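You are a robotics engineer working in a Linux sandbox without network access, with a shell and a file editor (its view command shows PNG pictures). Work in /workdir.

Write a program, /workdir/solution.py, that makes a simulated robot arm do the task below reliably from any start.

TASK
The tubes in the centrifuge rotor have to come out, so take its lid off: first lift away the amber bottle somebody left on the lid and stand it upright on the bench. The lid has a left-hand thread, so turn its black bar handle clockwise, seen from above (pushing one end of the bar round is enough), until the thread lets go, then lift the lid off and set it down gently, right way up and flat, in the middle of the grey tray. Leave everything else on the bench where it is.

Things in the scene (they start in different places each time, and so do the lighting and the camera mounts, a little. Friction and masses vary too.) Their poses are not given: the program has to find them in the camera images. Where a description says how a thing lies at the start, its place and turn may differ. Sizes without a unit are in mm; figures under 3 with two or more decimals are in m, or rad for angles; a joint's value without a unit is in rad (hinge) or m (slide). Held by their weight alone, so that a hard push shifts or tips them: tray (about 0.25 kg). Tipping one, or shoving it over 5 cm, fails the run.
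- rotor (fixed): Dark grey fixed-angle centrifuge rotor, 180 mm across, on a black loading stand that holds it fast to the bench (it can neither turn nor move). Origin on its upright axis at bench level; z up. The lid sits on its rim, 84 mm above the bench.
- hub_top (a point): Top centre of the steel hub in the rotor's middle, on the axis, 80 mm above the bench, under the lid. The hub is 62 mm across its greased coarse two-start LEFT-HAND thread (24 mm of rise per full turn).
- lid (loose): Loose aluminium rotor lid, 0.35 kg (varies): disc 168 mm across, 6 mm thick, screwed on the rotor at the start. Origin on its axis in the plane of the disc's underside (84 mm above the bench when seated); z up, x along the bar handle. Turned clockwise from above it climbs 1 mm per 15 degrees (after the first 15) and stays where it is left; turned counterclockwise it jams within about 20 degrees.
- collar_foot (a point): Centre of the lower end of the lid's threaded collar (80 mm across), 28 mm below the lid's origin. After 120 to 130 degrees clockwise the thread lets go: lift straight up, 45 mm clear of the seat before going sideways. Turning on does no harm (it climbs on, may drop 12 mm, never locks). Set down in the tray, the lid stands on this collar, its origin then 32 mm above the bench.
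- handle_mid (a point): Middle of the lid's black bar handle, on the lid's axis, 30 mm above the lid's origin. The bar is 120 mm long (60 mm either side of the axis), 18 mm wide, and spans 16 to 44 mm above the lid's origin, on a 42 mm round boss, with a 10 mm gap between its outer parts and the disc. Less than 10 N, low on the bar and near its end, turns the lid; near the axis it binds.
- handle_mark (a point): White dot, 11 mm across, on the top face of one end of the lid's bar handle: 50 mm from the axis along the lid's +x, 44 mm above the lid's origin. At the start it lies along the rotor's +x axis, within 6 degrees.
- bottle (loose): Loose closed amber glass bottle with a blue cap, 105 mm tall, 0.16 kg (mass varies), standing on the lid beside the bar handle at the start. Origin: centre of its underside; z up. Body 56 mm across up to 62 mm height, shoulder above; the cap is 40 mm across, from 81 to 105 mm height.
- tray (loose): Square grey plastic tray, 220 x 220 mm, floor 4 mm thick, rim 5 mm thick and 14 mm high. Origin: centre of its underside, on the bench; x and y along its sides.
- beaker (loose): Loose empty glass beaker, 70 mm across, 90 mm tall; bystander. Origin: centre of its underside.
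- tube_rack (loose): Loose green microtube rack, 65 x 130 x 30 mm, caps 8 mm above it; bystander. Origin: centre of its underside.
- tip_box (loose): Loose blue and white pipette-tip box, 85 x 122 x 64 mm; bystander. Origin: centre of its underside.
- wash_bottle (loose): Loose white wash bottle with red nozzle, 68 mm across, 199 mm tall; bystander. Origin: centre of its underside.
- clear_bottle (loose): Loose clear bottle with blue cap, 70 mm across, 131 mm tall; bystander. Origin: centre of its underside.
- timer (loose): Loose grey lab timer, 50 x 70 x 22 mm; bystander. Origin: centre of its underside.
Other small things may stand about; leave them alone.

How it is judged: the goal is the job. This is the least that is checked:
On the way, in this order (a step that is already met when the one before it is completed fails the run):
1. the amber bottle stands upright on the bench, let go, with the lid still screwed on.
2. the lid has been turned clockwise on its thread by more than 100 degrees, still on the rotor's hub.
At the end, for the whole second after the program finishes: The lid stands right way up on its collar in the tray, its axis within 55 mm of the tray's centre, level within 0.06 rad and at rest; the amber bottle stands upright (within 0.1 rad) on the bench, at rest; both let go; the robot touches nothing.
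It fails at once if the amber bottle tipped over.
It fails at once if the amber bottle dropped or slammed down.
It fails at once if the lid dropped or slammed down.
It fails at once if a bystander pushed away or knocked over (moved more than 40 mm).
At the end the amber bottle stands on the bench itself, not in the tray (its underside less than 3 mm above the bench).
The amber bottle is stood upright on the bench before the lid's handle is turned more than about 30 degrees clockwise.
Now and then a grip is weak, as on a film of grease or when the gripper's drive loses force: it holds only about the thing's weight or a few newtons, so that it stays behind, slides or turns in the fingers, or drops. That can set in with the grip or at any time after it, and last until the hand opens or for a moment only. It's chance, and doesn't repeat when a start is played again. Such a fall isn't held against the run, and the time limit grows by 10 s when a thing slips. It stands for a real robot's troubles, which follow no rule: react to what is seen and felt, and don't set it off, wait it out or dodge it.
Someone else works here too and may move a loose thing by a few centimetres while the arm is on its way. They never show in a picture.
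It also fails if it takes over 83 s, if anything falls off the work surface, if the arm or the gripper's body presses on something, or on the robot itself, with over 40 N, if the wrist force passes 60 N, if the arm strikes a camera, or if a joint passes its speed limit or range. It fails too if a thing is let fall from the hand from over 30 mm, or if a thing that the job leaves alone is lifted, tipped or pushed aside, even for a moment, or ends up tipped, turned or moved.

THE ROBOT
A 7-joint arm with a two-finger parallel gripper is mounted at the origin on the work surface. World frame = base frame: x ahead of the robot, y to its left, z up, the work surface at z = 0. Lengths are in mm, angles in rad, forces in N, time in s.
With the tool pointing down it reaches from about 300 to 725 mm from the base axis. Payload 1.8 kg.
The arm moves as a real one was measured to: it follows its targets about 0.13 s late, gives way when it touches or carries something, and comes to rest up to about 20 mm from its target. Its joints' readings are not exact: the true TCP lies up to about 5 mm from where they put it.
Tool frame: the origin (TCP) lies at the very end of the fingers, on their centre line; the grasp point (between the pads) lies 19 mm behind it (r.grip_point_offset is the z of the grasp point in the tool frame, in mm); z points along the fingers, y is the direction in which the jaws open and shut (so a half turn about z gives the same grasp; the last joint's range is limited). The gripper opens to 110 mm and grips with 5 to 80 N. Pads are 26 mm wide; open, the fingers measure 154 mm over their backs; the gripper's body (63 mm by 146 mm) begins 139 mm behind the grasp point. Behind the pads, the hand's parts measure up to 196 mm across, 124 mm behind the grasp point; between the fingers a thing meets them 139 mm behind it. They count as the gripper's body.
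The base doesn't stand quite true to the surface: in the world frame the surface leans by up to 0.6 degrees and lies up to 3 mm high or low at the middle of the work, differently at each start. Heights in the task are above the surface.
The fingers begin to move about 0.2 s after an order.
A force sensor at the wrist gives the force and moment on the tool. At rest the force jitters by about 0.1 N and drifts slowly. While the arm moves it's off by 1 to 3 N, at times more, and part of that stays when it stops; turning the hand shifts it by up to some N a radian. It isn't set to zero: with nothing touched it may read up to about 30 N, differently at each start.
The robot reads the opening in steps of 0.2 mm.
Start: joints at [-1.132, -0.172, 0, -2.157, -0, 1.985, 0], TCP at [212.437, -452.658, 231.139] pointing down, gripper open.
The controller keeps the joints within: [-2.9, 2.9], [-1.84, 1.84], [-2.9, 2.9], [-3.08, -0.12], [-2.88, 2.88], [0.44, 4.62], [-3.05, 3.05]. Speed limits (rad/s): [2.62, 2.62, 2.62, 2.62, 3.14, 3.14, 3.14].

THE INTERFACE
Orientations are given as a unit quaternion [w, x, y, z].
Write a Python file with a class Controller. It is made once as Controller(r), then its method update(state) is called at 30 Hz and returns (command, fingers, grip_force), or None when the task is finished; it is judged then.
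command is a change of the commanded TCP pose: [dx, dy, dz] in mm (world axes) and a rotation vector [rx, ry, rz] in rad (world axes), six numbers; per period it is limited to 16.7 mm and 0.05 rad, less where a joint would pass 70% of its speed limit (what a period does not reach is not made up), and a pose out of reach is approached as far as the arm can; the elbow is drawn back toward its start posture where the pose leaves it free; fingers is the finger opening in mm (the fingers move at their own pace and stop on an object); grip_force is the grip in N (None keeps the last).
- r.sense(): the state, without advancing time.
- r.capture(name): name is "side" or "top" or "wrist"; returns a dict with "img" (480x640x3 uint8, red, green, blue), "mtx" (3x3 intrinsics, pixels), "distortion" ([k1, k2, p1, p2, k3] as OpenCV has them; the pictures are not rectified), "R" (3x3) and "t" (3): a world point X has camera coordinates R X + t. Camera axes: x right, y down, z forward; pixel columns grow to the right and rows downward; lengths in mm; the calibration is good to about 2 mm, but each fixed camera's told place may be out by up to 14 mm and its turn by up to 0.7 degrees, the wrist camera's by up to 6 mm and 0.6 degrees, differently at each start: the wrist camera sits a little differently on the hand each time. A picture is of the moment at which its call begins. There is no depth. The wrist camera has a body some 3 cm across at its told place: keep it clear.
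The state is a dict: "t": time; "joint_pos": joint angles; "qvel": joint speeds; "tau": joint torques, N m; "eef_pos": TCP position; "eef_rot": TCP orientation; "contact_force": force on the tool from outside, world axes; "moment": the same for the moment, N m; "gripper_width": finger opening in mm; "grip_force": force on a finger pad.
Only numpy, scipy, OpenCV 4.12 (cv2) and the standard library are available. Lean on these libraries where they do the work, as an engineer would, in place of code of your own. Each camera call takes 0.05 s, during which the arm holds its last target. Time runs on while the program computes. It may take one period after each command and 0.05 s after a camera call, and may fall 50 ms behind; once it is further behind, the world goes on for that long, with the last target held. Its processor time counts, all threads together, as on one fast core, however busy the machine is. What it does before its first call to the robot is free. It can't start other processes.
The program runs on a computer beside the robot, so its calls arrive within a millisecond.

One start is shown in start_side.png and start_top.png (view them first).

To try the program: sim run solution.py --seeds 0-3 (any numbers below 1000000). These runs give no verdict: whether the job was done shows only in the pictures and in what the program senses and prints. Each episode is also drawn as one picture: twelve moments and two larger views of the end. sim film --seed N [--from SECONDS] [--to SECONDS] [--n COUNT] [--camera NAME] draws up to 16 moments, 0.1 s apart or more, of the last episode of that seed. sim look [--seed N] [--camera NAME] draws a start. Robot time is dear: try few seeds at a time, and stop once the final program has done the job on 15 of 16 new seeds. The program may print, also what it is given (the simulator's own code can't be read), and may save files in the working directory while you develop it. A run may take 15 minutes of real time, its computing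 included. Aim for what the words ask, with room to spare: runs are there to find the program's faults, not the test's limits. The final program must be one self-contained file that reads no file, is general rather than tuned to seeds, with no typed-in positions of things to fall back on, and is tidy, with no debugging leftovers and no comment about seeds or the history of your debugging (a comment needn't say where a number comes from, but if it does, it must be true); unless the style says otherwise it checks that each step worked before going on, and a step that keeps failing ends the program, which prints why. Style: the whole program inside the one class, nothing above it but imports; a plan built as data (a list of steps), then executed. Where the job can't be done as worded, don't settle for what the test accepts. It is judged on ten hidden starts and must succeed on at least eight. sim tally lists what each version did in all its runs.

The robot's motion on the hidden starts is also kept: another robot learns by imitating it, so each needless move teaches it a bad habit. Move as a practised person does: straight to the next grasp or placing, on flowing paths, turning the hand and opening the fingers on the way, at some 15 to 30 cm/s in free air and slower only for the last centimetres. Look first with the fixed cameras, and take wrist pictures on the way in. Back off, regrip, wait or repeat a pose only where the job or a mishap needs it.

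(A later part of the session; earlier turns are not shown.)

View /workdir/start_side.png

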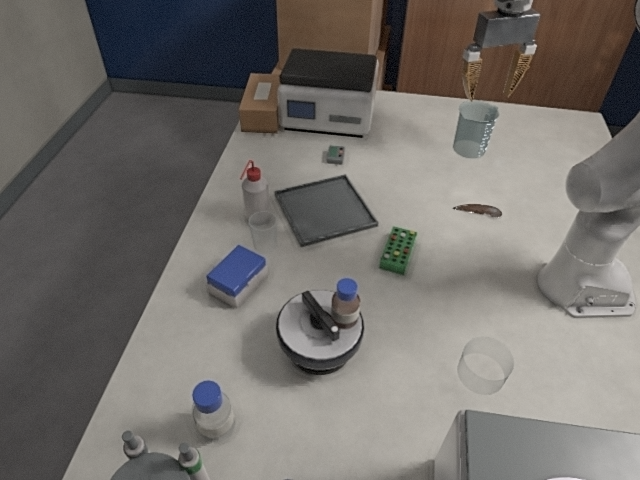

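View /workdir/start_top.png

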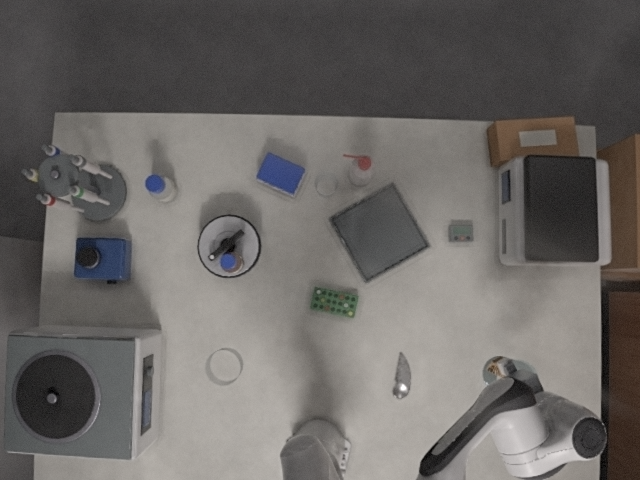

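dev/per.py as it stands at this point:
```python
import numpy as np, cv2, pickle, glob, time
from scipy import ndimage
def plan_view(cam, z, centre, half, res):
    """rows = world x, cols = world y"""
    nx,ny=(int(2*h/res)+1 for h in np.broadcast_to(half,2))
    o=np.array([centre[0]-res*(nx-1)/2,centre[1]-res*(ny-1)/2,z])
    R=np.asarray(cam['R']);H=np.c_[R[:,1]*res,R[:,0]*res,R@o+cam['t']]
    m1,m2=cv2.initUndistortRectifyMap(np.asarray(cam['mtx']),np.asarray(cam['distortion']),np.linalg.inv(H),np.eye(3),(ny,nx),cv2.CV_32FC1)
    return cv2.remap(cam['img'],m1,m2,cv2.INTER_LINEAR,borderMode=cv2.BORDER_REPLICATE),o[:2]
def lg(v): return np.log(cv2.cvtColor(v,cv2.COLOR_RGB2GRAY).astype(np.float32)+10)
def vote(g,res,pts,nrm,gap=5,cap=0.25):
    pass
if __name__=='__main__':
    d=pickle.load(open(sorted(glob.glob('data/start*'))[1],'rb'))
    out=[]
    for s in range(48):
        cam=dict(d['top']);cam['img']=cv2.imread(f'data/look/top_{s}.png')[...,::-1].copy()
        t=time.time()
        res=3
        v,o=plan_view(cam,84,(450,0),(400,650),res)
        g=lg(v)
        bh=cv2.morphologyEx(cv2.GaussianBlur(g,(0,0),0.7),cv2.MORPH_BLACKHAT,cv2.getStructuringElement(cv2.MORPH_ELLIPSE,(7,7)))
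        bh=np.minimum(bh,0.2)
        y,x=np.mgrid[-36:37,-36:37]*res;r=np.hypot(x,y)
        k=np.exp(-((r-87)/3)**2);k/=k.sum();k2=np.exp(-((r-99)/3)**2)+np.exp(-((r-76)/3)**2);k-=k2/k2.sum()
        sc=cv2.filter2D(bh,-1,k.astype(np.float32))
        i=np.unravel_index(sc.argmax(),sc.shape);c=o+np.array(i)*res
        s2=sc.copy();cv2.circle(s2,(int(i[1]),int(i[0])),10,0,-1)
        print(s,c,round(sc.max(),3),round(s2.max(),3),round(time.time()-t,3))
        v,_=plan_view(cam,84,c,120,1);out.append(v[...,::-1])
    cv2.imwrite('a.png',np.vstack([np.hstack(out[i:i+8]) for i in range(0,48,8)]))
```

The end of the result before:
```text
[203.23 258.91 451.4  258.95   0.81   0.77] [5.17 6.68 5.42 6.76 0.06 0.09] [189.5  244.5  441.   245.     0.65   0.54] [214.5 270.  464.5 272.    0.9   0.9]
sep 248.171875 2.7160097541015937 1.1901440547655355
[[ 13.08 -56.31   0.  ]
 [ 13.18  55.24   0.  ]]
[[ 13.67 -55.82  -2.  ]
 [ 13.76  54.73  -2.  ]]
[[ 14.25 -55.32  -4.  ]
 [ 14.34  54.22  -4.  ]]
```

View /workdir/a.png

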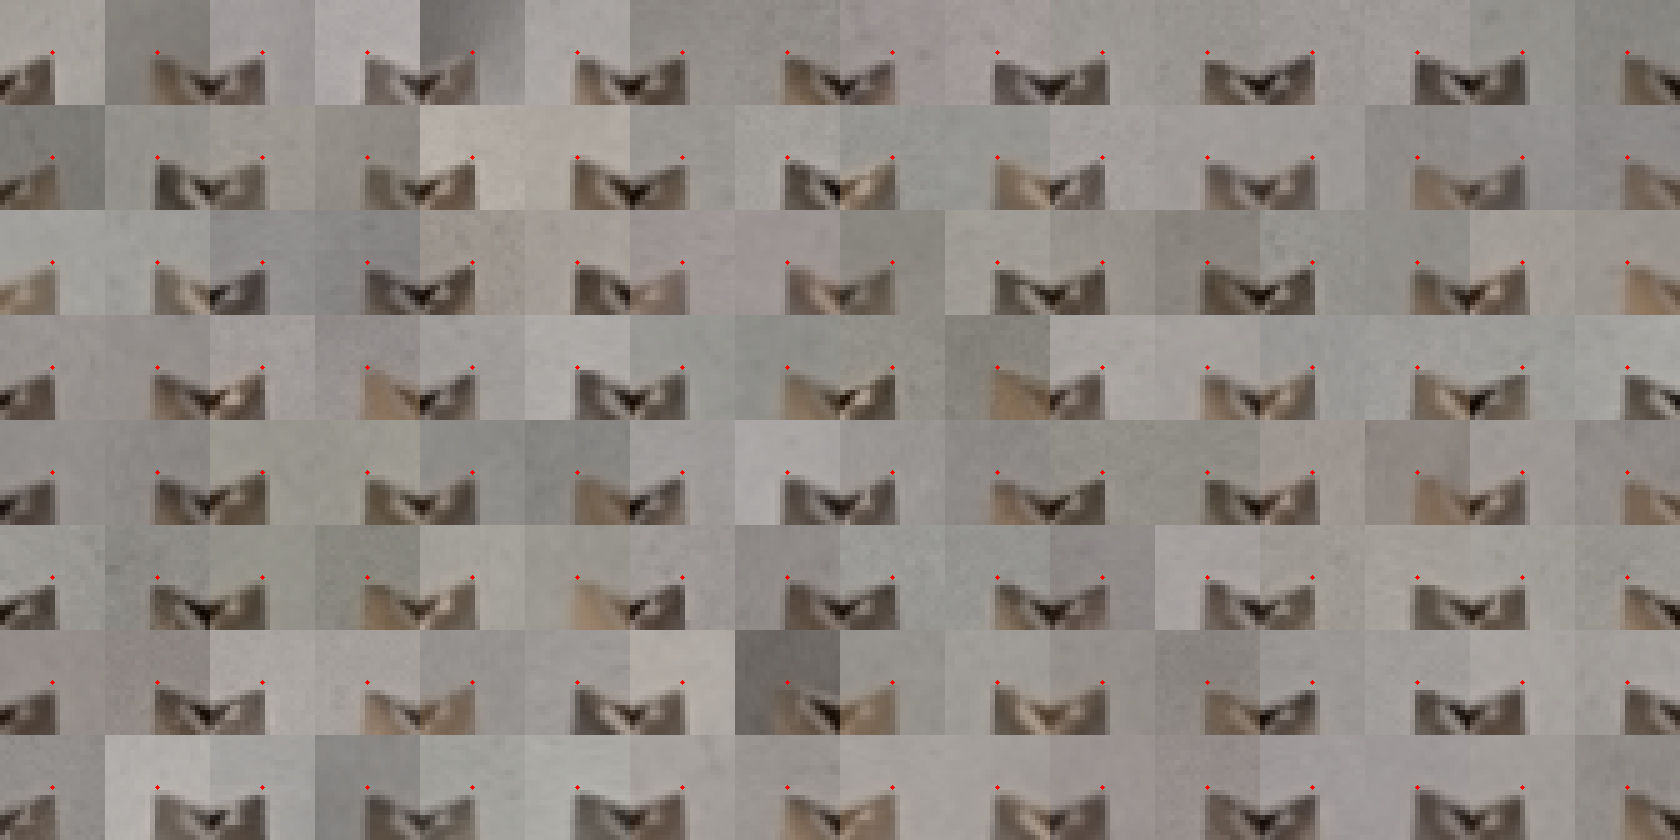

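```bash
cd /workdir; cat > dev/vis.py <<'E'
import cv2
import numpy as np
from scipy import ndimage, optimize
from scipy.spatial.transform import Rotation


class V:
    mount = np.zeros(3)

    @staticmethod
    def heading(a):
        return np.stack([np.cos(a), np.sin(a)], -1)

    @staticmethod
    def project(cam, points):
        return cv2.projectPoints(np.asarray(points, float).reshape(-1, 3), cv2.Rodrigues(cam["R"])[0],
                                 -cam["R"] @ cam["eye"], cam["mtx"], cam["distortion"])[0][:, 0]

    @staticmethod
    def cast(cam, pixels, z):
        flat = cv2.undistortPoints(np.asarray(pixels, float).reshape(-1, 1, 2), cam["mtx"], cam["distortion"])[:, 0]
        rays = np.c_[flat, np.ones(len(flat))] @ cam["R"]
        return cam["eye"][:2] + rays[:, :2] / rays[:, 2:] * (z - cam["eye"][2])

    @staticmethod
    def plan_view(cam, image, centre, half, res):
        size = (2 * np.ceil(np.broadcast_to(half, 2) / res) + 1).astype(int)
        corner = np.array(centre, float) - [*(res * (size // 2)), 0]
        to_camera = cam["R"] @ np.c_[[res, 0, 0], [0, res, 0], corner - cam["eye"]]
        maps = cv2.initUndistortRectifyMap(cam["mtx"], cam["distortion"], np.linalg.inv(to_camera),
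                                           np.eye(3), tuple(map(int, size)), cv2.CV_32FC1)
        return cv2.remap(image, *maps, cv2.INTER_LINEAR, borderMode=cv2.BORDER_REPLICATE), corner[:2]

    @staticmethod
    def match_outline(view, outlines, soft):
        """Best place for one of the outlines, each a pair (offsets in pixels, directions to the brighter side)."""
        gx, gy = cv2.Sobel(view, -1, 1, 0, scale=1 / 8), cv2.Sobel(view, -1, 0, 1, scale=1 / 8)
        norm = cv2.magnitude(gx, gy) + soft
        gx, gy = gx / norm, gy / norm
        best = (-np.inf, None, None)
        for index, (offsets, normals) in enumerate(outlines):
            offsets = np.round(offsets).astype(int)
            m = np.abs(offsets).max()
            rows, cols = view.shape[0] - 2 * m, view.shape[1] - 2 * m
            votes = np.zeros((rows, cols), np.float32)
            for (x, y), (nx, ny) in zip(offsets + m, normals):
                votes += cv2.addWeighted(gx[y:y + rows, x:x + cols], nx, gy[y:y + rows, x:x + cols], ny, 0)
            _, score, _, at = cv2.minMaxLoc(votes)
            if score / len(offsets) > best[0]:
                best = (score / len(offsets), np.array(at) + m, index)
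        return best

    @staticmethod
    def outline(corners, count):
        corners = np.asarray(corners, float)
        sides = np.diff(corners, axis=0)
        share = (np.arange(count) + 0.5) / count
        normals = sides[:, ::-1] * [1, -1] / np.linalg.norm(sides, axis=1, keepdims=True)
        return (corners[:-1, None] + share[:, None] * sides[:, None]).reshape(-1, 2), np.repeat(normals, count, 0)

    def prep(self, cam, st=None):
        cam = {k: np.asarray(v) for k, v in cam.items()}
        cam["eye"] = -cam["R"].T @ cam["t"]
        cam["grey"] = cv2.log(cv2.cvtColor(cam["img"], cv2.COLOR_RGB2GRAY).astype(np.float32) + 10)
        cam["open"] = np.ones(cam["grey"].shape, np.uint8)
        if st is not None:
            hand = Rotation.from_quat(st["eef_rot"], scalar_first=True)
            cam["eye"] += hand.apply(self.mount)
            cam["hand"] = lambda p: st["eef_pos"] + hand.apply(p)
            cam['width']=st['gripper_width']
            for side in (-1, 1):
                finger = [(x, side * (st["gripper_width"] / 2 + y), z) for x in (-15, 15)
                          for y, z in ((-1.5, 1), (4, 1), (-1.5, -125), (26, -70), (45, -125))]
                cv2.fillConvexPoly(cam["open"], cv2.convexHull(self.project(cam, cam["hand"](finger)).astype(np.int32)), 0)
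        return cam

    def calibrate(self, cam):
        blue = cv2.log(cv2.GaussianBlur(cam["img"][..., 2].astype(np.float32), (0, 0), 0.8) + 10)
        offsets, normals = self.outline(2 * np.array([(-30, 12.5), (0, 0), (3, 52), (-17, 87)]), 10)
        tips = np.array([(13.1, side * (cam['width'] / 2 + 0.5), 0) for side in (-1, 1)])
        seen = []
        for guess, flip in zip(self.project(cam, cam["hand"](tips)), (1, -1)):
            patch = cv2.resize(cv2.getRectSubPix(blue, (215, 215), tuple(guess))[:, ::flip], None, fx=2, fy=2, interpolation=cv2.INTER_CUBIC)
            score, at, _ = self.match_outline(patch, [(offsets, normals)], 0.03)
            seen.append(guess + (at - 214.5) / 2 * [flip, 1])
        fit = optimize.least_squares(lambda d: (self.project(cam, cam["hand"](tips - d)) - seen).ravel(), np.ones(3), diff_step=1e-3)
        return fit.x, score, fit.fun

    def find_rotor(self, cam, centre, half, res):
        view, corner = self.plan_view(cam, cam["grey"], centre, np.add(half, 95), res)
        ring = self.heading(np.linspace(0, 2 * np.pi, 40, endpoint=False))
        score, at, _ = self.match_outline(cv2.GaussianBlur(view, (0, 0), 0.7), [(np.r_[91 * ring, 83 * ring] / res, np.r_[ring, -ring])], 0.03)
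        return score, corner + at * res

    def find_tray(self, cam, centre, half, turns, res):
        view, corner = self.plan_view(cam, cam["grey"], centre, np.add(half, 156), res)
        outlines = [self.outline(110 * 2 ** 0.5 / res * self.heading(a + np.pi / 4 + np.arange(5) * np.pi / 2), 8) for a in turns]
        score, at, i = self.match_outline(cv2.GaussianBlur(view, (0, 0), 0.8), outlines, 0.03)
        return score, corner + at * res, turns[i]

    def sample(self, cam, image, points):
        points = np.asarray(points)
        px = self.project(cam, points).astype(np.float32).reshape(*points.shape[:-1], 2)
        return cv2.remap(image, px, None, cv2.INTER_LINEAR)

    def fit_disc(self, cam, centre):
        """centre: rough centre of the disc's top face"""
        view, corner = self.plan_view(cam, cam["grey"], centre, 100, 0.5)
        clear, _ = self.plan_view(cam, cam["open"], centre, 100, 0.5)
        polar = cv2.warpPolar(view, (200, 120), (200, 200), 200, cv2.INTER_LINEAR)
        clear = cv2.warpPolar(clear, (200, 120), (200, 200), 200, cv2.INTER_NEAREST)[:, 150:186].all(1)
        fall = ndimage.gaussian_filter1d(polar, 1.3, axis=1, order=1)[:, 152:182]
        radius = (152 + fall.argmin(1)) / 2
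        good = clear & (fall.min(1) < -0.03)
        edge = (radius[:, None] * self.heading(np.arange(120) * np.pi / 60))[good]
        if len(edge) < 40:
            return 0, centre
        fit = optimize.least_squares(lambda p: np.linalg.norm(edge - p[:2], axis=1) - p[2], [0, 0, 84], loss="cauchy", f_scale=0.5)
        seen = centre + [*fit.x[:2], 0]
        return (np.abs(fit.fun) < 1).sum() / 120, cam["eye"] + (seen - cam["eye"]) * 84 / fit.x[2]

    def bar_turn(self, cam, top):
        """top: middle of bar's top face"""
        view, _ = self.plan_view(cam, cam["grey"], top, 70, 0.5)
        turns = np.radians(np.arange(0, 360, 0.5))
        def level(spots):
            z = (np.array(spots) @ [1, 1j]) * np.exp(1j * turns)[:, None] * 2 + 140 + 140j
            return cv2.remap(view, z.real.astype(np.float32), z.imag.astype(np.float32), cv2.INTER_LINEAR).mean(1)
        dot = level([(50, 0)] + list((50, 0) + 4 * self.heading(np.arange(12) * np.pi / 6)))
        rim = level(list((50, 0) + 7 * self.heading(np.arange(12) * np.pi / 6)))
        bar = level([(x, y) for x in (-55, -47, -39, -31, 31, 39) for y in (-5, 0, 5)])
        score = 2 * dot - rim - bar
        return score.max(), turns[score.argmax()]

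    @staticmethod
    def blueness(cam):
        img = cv2.GaussianBlur(cam["img"], (0, 0), 0.7).astype(np.float32)
        return (img[..., 2] - np.maximum(img[..., 0], img[..., 1])) / (img[..., 2] + 20)

    def find_cap(self, cam, guess, reach):
        """guess: centre of cap's top"""
        mask = (self.blueness(cam) > 0.14).astype(np.uint8)
        best = (0, guess)
        for contour in cv2.findContours(mask, cv2.RETR_EXTERNAL, cv2.CHAIN_APPROX_NONE)[0]:
            px = contour[:, 0]
            px = px[cam["open"][px[:, 1], px[:, 0]] > 0]
            if len(px) < 20:
                continue
            px = px[::len(px) // 80 + 1]
            upper, lower = self.cast(cam, px, guess[2]), self.cast(cam, px, guess[2] - 24)
            if np.linalg.norm(upper.mean(0) - guess[:2]) > reach:
                continue
            run = lower - upper
            pixel = np.linalg.norm(cam["eye"] - guess) / cam["mtx"][0, 0]
            def miss(p):
                share = np.clip(((p[:2] - upper) * run).sum(1) / ((run ** 2).sum(1) + 1e-9), 0, 1)
                return np.linalg.norm(upper + share[:, None] * run - p[:2], axis=1) - p[2]
            fit = optimize.least_squares(miss, [*(upper + lower).mean(0) / 2, 20], loss="soft_l1", f_scale=pixel)
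            score = (np.abs(fit.fun) < 0.8 + pixel).mean() * (abs(fit.x[2] - 20) < 2 + pixel)
            if score > best[0]:
                best = (score, np.array([*fit.x[:2], guess[2]]), fit.x[2])
        return best
E
cat > dev/t1.py <<'E'
import sys;sys.path.insert(0,'dev')
from vis import *
import pickle,glob,time
np.set_printoptions(precision=2,suppress=True,linewidth=200)
v=V()
for f in sorted(glob.glob('data/p1_*')):
    log,pics=pickle.load(open(f,'rb'));print(f)
    v.mount=np.zeros(3)
    v.mount,sc,fun=v.calibrate(v.prep(pics[2][2],pics[2][1]));print(v.mount,sc,fun)
    top=v.prep(pics[0][2]);sc,c=v.find_rotor(top,(500,0,87),(250,550),3)
    print(sc,c,v.bar_turn(top,[*c,128]),v.find_cap(top,np.r_[c,195],80))
    for n,st,cam in pics[3:]:
        if n!='wrist':continue
        t=time.time();cam=v.prep(cam,st);t1=time.time()
        sc,c2=v.find_rotor(cam,[*c,87],50,2);t2=time.time()
        q,d=v.fit_disc(cam,np.r_[c2,90]);t3=time.time()
        b=v.bar_turn(cam,d+[0,0,38]);t4=time.time();cp=v.find_cap(cam,d+[0,0,105],80);t5=time.time()
        print(round(sc,2),c2,round(q,2),d,round(b[0],2),np.degrees(b[1]).round(1),cp,np.diff([t,t1,t2,t3,t4,t5])*1000)
cv2.imwrite('b.png',cam['img'][...,::-1]//(2-cam['open'][...,None]))
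d=pickle.load(open(sorted(glob.glob('data/start*'))[1],'rb'));out=[]
for s in range(48):
    cam=dict(d['top']);cam['img']=cv2.imread(f'data/look/top_{s}.png')[...,::-1].copy();top=v.prep(cam)
    t=time.time();sc,c=v.find_rotor(top,(500,0,87),(250,550),3);t1=time.time()
    b=v.bar_turn(top,[*c,128]);cp=v.find_cap(top,np.r_[c,195],80);t2=time.time()
    tr=v.find_tray(top,(500,0,12),(250,550),np.radians(np.arange(0,90,5)),5)
    tr2=v.find_tray(top,(*tr[1],12),12,tr[2]+np.radians(np.arange(-4,5,1)),2);t3=time.time()
    rel=cp[1][:2]-c
    print(s,round(sc,2),c,round(b[0],2),round(cp[0],2),round(cp[2],1),np.array([np.hypot(*rel),(np.degrees(np.arctan2(rel[1],rel[0])-b[1]))%180]),round(tr[0],2),round(tr2[0],2),tr2[1],np.diff([t,t1,t2,t3])*1000)
E
OMP_NUM_THREADS=1 python3 dev/t1.py
```

View /workdir/b.png

```text
data/p1_468_298.pkl
[ 3.81 -1.26  0.97] 0.6321478525797526 [ 0.   -0.99  0.    0.99]
0.8076665878295899 [467. 297.] (np.float32(1.2051454), np.float64(3.3335788713091694)) (np.float64(0.9791666666666666), array([500.33, 256.43, 195.  ]), np.float64(19.743697431492144))
0.76 [459. 295.] 0.88 [459.45 295.09  95.01] 2.06 193.5 (np.float64(0.9), array([491.2 , 250.15, 200.01]), np.float64(18.565999011832446)) [1.17 1.35 4.67 1.34 6.86]
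0.76 [459. 295.] 0.87 [459.43 295.04  95.02] 2.05 194.0 (np.float64(0.875), array([491.08, 250.08, 200.02]), np.float64(18.76289569026556)) [1.54 1.27 5.03 1.32 7.62]
0.69 [459. 295.] 0.78 [459.48 294.73  94.84] 2.03 193.5 (np.float64(0.8701298701298701), array([491.07, 249.58, 199.84]), np.float64(18.84122184768069)) [1.75 1.64 6.02 1.42 7.24]
0.64 [459. 293.] 0.75 [459.74 294.42  94.86] 1.95 194.0 (np.float64(0.8070175438596491), array([491.34, 250.19, 199.86]), np.float64(18.5653361525081)) [1.68 1.37 6.08 1.71 8.75]
0.62 [459. 293.] 0.74 [459.67 294.38  94.84] 1.95 193.5 (np.float64(0.7966101694915254), array([491.42, 250.43, 199.84]), np.float64(18.41081000510902)) [1.88 1.82 8.44 2.19 8.6 ]
0.55 [457. 293.] 0.68 [459.77 294.37  94.91] 1.85 194.0 (0, array([459.77, 294.37, 199.91])) [2.12 1.58 6.03 1.75 8.76]
0.57 [463. 295.] 0.76 [462.08 293.43  95.36] 1.61 192.0 (np.float64(1.0), array([493.02, 250.37, 200.36]), np.float64(18.950266301089066)) [2.19 1.99 9.46 2.48 9.42]
data/p1_588_-280.pkl
[2.97 4.32 0.27] 0.730932871500651 [ 0.   -0.27  0.    0.27]
0.7711979866027832 [ 587. -279.] (np.float32(1.446907), np.float64(2.7663468644110125)) (np.float64(1.0), array([ 557.76, -319.26,  195.  ]), np.float64(18.590156824650332))
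0.73 [ 599. -305.] 0.88 [ 599.53 -304.75   90.84] 1.57 157.5 (np.float64(0.9152542372881356), array([ 567.71, -343.49,  195.84]), np.float64(18.51954144406664)) [1.54 2.32 5.93 2.27 8.2 ]
0.72 [ 599. -305.] 0.86 [ 599.53 -304.7    90.83] 1.54 157.5 (np.float64(0.8983050847457628), array([ 567.56, -343.54,  195.83]), np.float64(18.42789331132389)) [1.24 1.94 5.89 2.13 6.97]
0.68 [ 599. -305.] 0.84 [ 599.47 -304.82   91.15] 1.54 157.5 (np.float64(0.8448275862068966), array([ 567.47, -343.5 ,  196.15]), np.float64(18.432539888126456)) [1.35 1.96 5.85 2.21 7.54]
0.65 [ 599. -305.] 0.82 [ 599.45 -304.94   91.11] 1.51 157.5 (np.float64(0.8070175438596491), array([ 567.46, -343.79,  196.11]), np.float64(18.472338452263212)) [1.32 2.28 6.24 2.35 7.53]
0.65 [ 599. -305.] 0.82 [ 599.39 -304.9    91.06] 1.51 157.5 (np.float64(0.7857142857142857), array([ 567.13, -343.68,  196.06]), np.float64(18.489647656218693)) [1.39 2.15 6.28 2.19 7.93]
0.6 [ 599. -305.] 0.73 [ 599.39 -304.96   91.35] 1.49 157.5 (np.float64(0.9102564102564102), array([ 567.77, -343.55,  196.35]), np.float64(18.732181172571156)) [8.36 1.95 5.69 1.85 5.75]
0.62 [ 601. -305.] 0.69 [ 600.54 -305.47   91.62] 1.75 157.0 (np.float64(1.0), array([ 569.84, -344.1 ,  196.62]), np.float64(19.229552397186637)) [1.26 1.64 4.88 1.57 5.89]
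Traceback (most recent call last):
  File "/workdir/dev/t1.py", line 19, in <module>
    cv2.imwrite('b.png',cam['img'][...,::-1]//(2-cam['open'][...,None]))
                                                 ~~~^^^^^^^^
KeyError: 'open'
```

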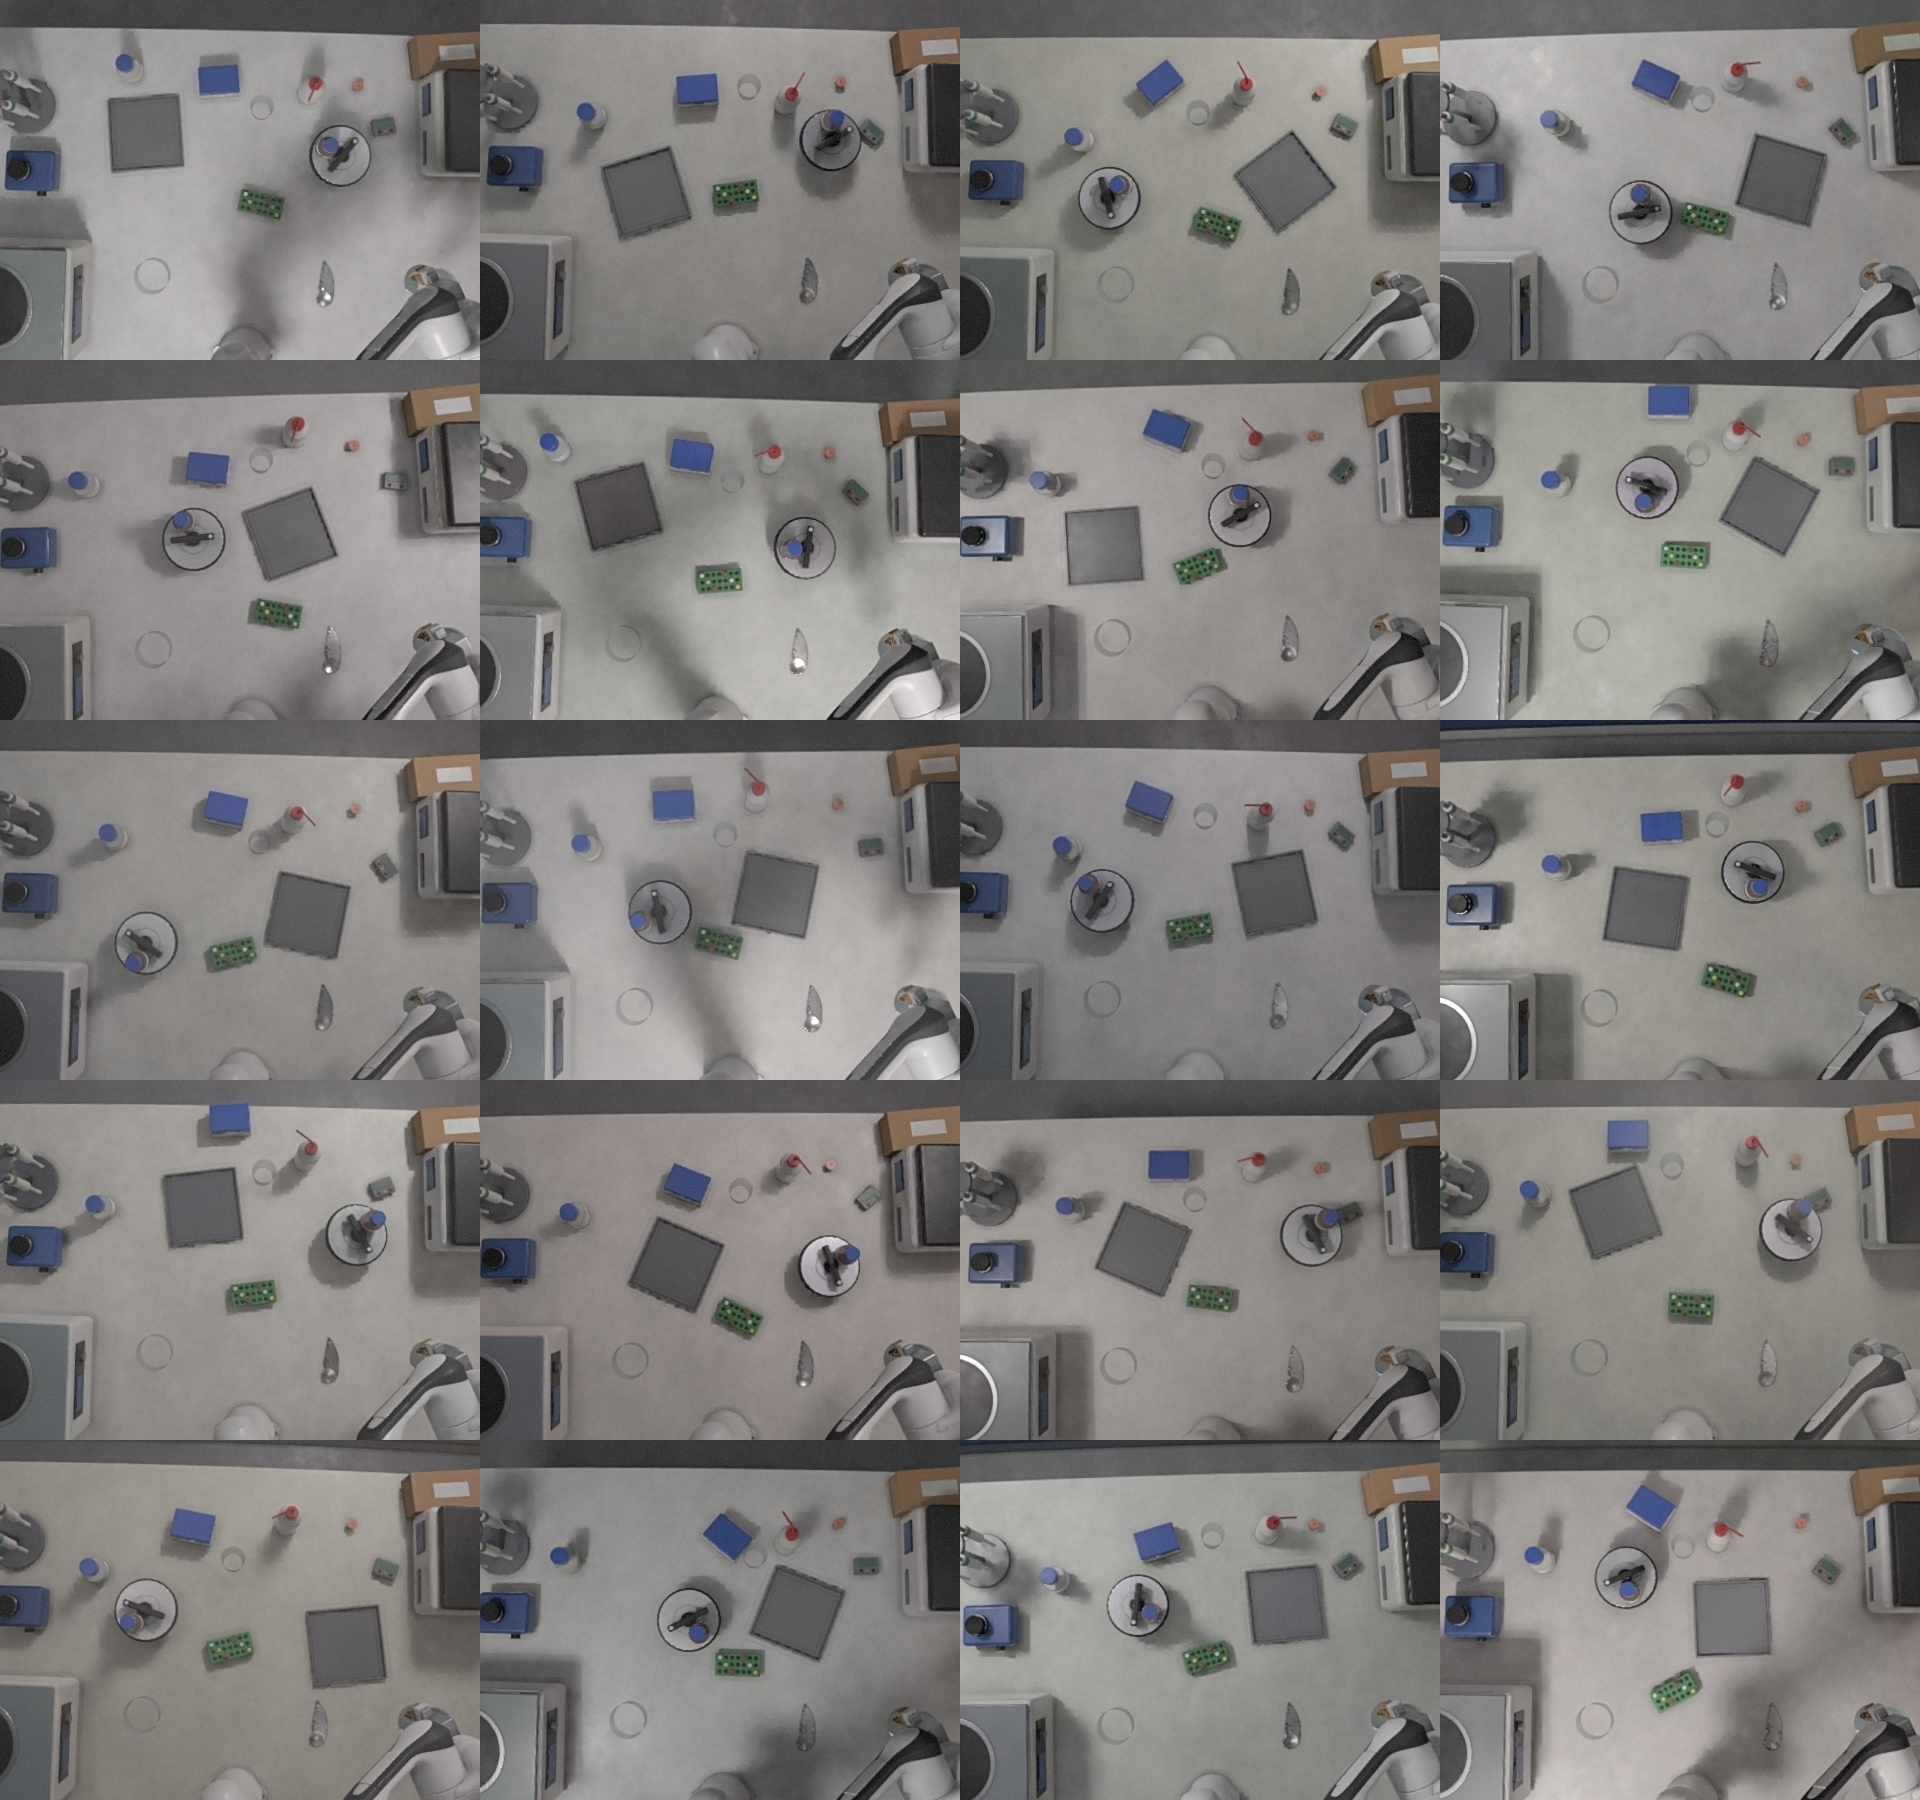

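```bash
cd /workdir; python3 - <<'E'
s=open('dev/t1.py').read()
s=s.replace("cv2.imwrite('b.png',cam['img'][...,::-1]//(2-cam['open'][...,None]))","""cam=v.prep(pics[-4][2],pics[-4][1]);im=cv2.resize(cam['img'][...,::-1]//(2-cam['open'][...,None]),None,fx=3,fy=3,interpolation=cv2.INTER_CUBIC)
for z in(196.3,172.3):
  for p in v.project(cam,np.c_[[567.77, -343.55]+20*v.heading(np.arange(40)*np.pi/20),np.full(40,z)]):cv2.circle(im,tuple((p*3+1).round().astype(int).tolist()),1,(0,255,255 if z>190 else 0),-1)
cv2.imwrite('b.png',im)""")
open('dev/t1.py','w').write(s)
E
OMP_NUM_THREADS=1 python3 dev/t1.py | tail -48
```

View /workdir/b.png

```text
data/p1_468_298.pkl
[ 3.81 -1.26  0.97] 0.6321478525797526 [ 0.   -0.99  0.    0.99]
0.8076665878295899 [467. 297.] (np.float32(1.2051454), np.float64(3.3335788713091694)) (np.float64(0.9791666666666666), array([500.33, 256.43, 195.  ]), np.float64(19.743697431492144))
0.76 [459. 295.] 0.88 [459.45 295.09  95.01] 2.06 193.5 (np.float64(0.9), array([491.2 , 250.15, 200.01]), np.float64(18.565999011832446)) [ 1.9   2.1  11.42  3.42 10.05]
0.76 [459. 295.] 0.87 [459.43 295.04  95.02] 2.05 194.0 (np.float64(0.875), array([491.08, 250.08, 200.02]), np.float64(18.76289569026556)) [1.65 2.28 5.57 1.65 6.2 ]
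0.69 [459. 295.] 0.78 [459.48 294.73  94.84] 2.03 193.5 (np.float64(0.8701298701298701), array([491.07, 249.58, 199.84]), np.float64(18.84122184768069)) [1.18 2.45 6.54 2.04 6.38]
0.64 [459. 293.] 0.75 [459.74 294.42  94.86] 1.95 194.0 (np.float64(0.8070175438596491), array([491.34, 250.19, 199.86]), np.float64(18.5653361525081)) [1.47 2.46 6.79 1.91 8.84]
0.62 [459. 293.] 0.74 [459.67 294.38  94.84] 1.95 193.5 (np.float64(0.7966101694915254), array([491.42, 250.43, 199.84]), np.float64(18.41081000510902)) [1.44 2.04 6.71 2.81 7.18]
0.55 [457. 293.] 0.68 [459.77 294.37  94.91] 1.85 194.0 (0, array([459.77, 294.37, 199.91])) [1.05 1.27 4.58 1.43 8.84]
0.57 [463. 295.] 0.76 [462.08 293.43  95.36] 1.61 192.0 (np.float64(1.0), array([493.02, 250.37, 200.36]), np.float64(18.950266301089066)) [1.82 1.74 4.65 2.55 9.54]
data/p1_588_-280.pkl
[2.97 4.32 0.27] 0.730932871500651 [ 0.   -0.27  0.    0.27]
0.7711979866027832 [ 587. -279.] (np.float32(1.446907), np.float64(2.7663468644110125)) (np.float64(1.0), array([ 557.76, -319.26,  195.  ]), np.float64(18.590156824650332))
0.73 [ 599. -305.] 0.88 [ 599.53 -304.75   90.84] 1.57 157.5 (np.float64(0.9152542372881356), array([ 567.71, -343.49,  195.84]), np.float64(18.51954144406664)) [1.25 2.33 6.66 2.58 8.9 ]
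0.72 [ 599. -305.] 0.86 [ 599.53 -304.7    90.83] 1.54 157.5 (np.float64(0.8983050847457628), array([ 567.56, -343.54,  195.83]), np.float64(18.42789331132389)) [1.38 2.1  5.26 1.79 5.61]
0.68 [ 599. -305.] 0.84 [ 599.47 -304.82   91.15] 1.54 157.5 (np.float64(0.8448275862068966), array([ 567.47, -343.5 ,  196.15]), np.float64(18.432539888126456)) [1.03 1.27 5.46 2.1  7.76]
0.65 [ 599. -305.] 0.82 [ 599.45 -304.94   91.11] 1.51 157.5 (np.float64(0.8070175438596491), array([ 567.46, -343.79,  196.11]), np.float64(18.472338452263212)) [1.41 2.09 5.51 1.61 6.11]
0.65 [ 599. -305.] 0.82 [ 599.39 -304.9    91.06] 1.51 157.5 (np.float64(0.7857142857142857), array([ 567.13, -343.68,  196.06]), np.float64(18.489647656218693)) [1.14 1.39 4.36 1.44 5.61]
0.6 [ 599. -305.] 0.73 [ 599.39 -304.96   91.35] 1.49 157.5 (np.float64(0.9102564102564102), array([ 567.77, -343.55,  196.35]), np.float64(18.732181172571156)) [1.   1.32 3.92 1.36 5.  ]
0.62 [ 601. -305.] 0.69 [ 600.54 -305.47   91.62] 1.75 157.0 (np.float64(1.0), array([ 569.84, -344.1 ,  196.62]), np.float64(19.229552397186637)) [0.97 1.31 4.12 1.25 4.98]
0 0.81 [467. 297.] 1.21 0.98 19.7 [ 52.51 118.4 ] 0.81 0.74 [ 519. -117.] [ 4.5   7.74 13.43]
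1 0.69 [ 602. -303.] 1.23 1.0 18.4 [48.55 76.62] 0.84 0.8 [478. 137.] [ 7.29 12.06 14.62]
2 0.66 [ 404. -264.] 1.44 1.0 19.1 [49.15 79.65] 0.85 0.8 [577.  97.] [ 6.9   9.8  19.58]
3 0.83 [ 500. -255.] 1.51 1.0 19.3 [46.06 86.94] 0.8 0.76 [584. 128.] [ 5.95 10.56 13.76]
4 0.72 [629. 144.] 1.24 1.0 18.3 [50.77 76.12] 0.86 0.79 [ 503. -315.] [ 9.09 12.42 26.8 ]
5 0.72 [ 602. -264.] 1.5 1.0 18.6 [52.21 63.9 ] 0.84 0.79 [565. 340.] [ 7.52 11.44 27.29]
6 0.74 [491. 285.] 1.15 1.0 17.7 [54.85 66.14] 0.81 0.77 [ 470. -167.] [ 9.02 12.2  24.4 ]
7 0.81 [533. 273.] 1.44 1.0 18.9 [51.13 70.03] 0.83 0.77 [ 503. -342.] [ 7.69 10.31 23.67]
8 0.85 [533. 201.] 1.77 1.0 18.2 [ 50.45 107.01] 0.84 0.79 [ 584. -203.] [ 7.11 12.03 23.13]
9 0.76 [ 593. -261.] 1.39 1.0 17.8 [46.37 74.83] 0.8 0.78 [643. 243.] [ 4.91  8.06 16.37]
10 0.77 [509. 315.] 1.19 0.96 18.7 [47.05 75.28] 0.83 0.75 [ 612. -195.] [ 4.89  7.58 14.38]
11 0.66 [407. 249.] 1.13 1.0 18.6 [ 52.07 113.35] 0.86 0.78 [ 497. -238.] [ 4.67  7.28 15.52]
12 0.84 [503. 144.] 1.29 1.0 19.7 [50.93 73.89] 0.81 0.8 [ 642. -223.] [ 4.85  7.53 17.31]
13 0.72 [ 620. -105.] 1.21 1.0 18.6 [50.1  90.77] 0.81 0.76 [562. 171.] [ 4.14  6.34 12.74]
14 0.84 [ 698. -141.] 1.18 1.0 18.9 [52.55 73.99] 0.83 0.8 [495. 160.] [ 5.22  9.63 17.17]
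15 0.8 [650. 195.] 0.87 1.0 18.3 [48.08 65.51] 0.82 0.78 [ 628. -171.] [ 4.18  5.84 15.98]
16 0.81 [ 554. -186.] 1.12 1.0 19.0 [53.42 78.79] 0.82 0.77 [503. 160.] [ 4.42  7.65 13.38]
17 0.78 [623. 195.] 1.19 1.0 17.9 [53.46 63.9 ] 0.83 0.78 [ 527. -172.] [ 7.37  9.38 21.69]
18 0.65 [ 497. -345.] 1.37 1.0 18.1 [51.87 64.83] 0.83 0.79 [637. 172.] [ 6.96  9.52 21.53]
Traceback (most recent call last):
  File "/workdir/dev/t1.py", line 31, in <module>
    print(s,round(sc,2),c,round(b[0],2),round(cp[0],2),round(cp[2],1),np.array([np.hypot(*rel),(np.degrees(np.arctan2(rel[1],rel[0])-b[1]))%180]),round(tr[0],2),round(tr2[0],2),tr2[1],np.diff([t,t1,t2,t3])*1000)
                                                             ~~^^^
IndexError: tuple index out of range
```

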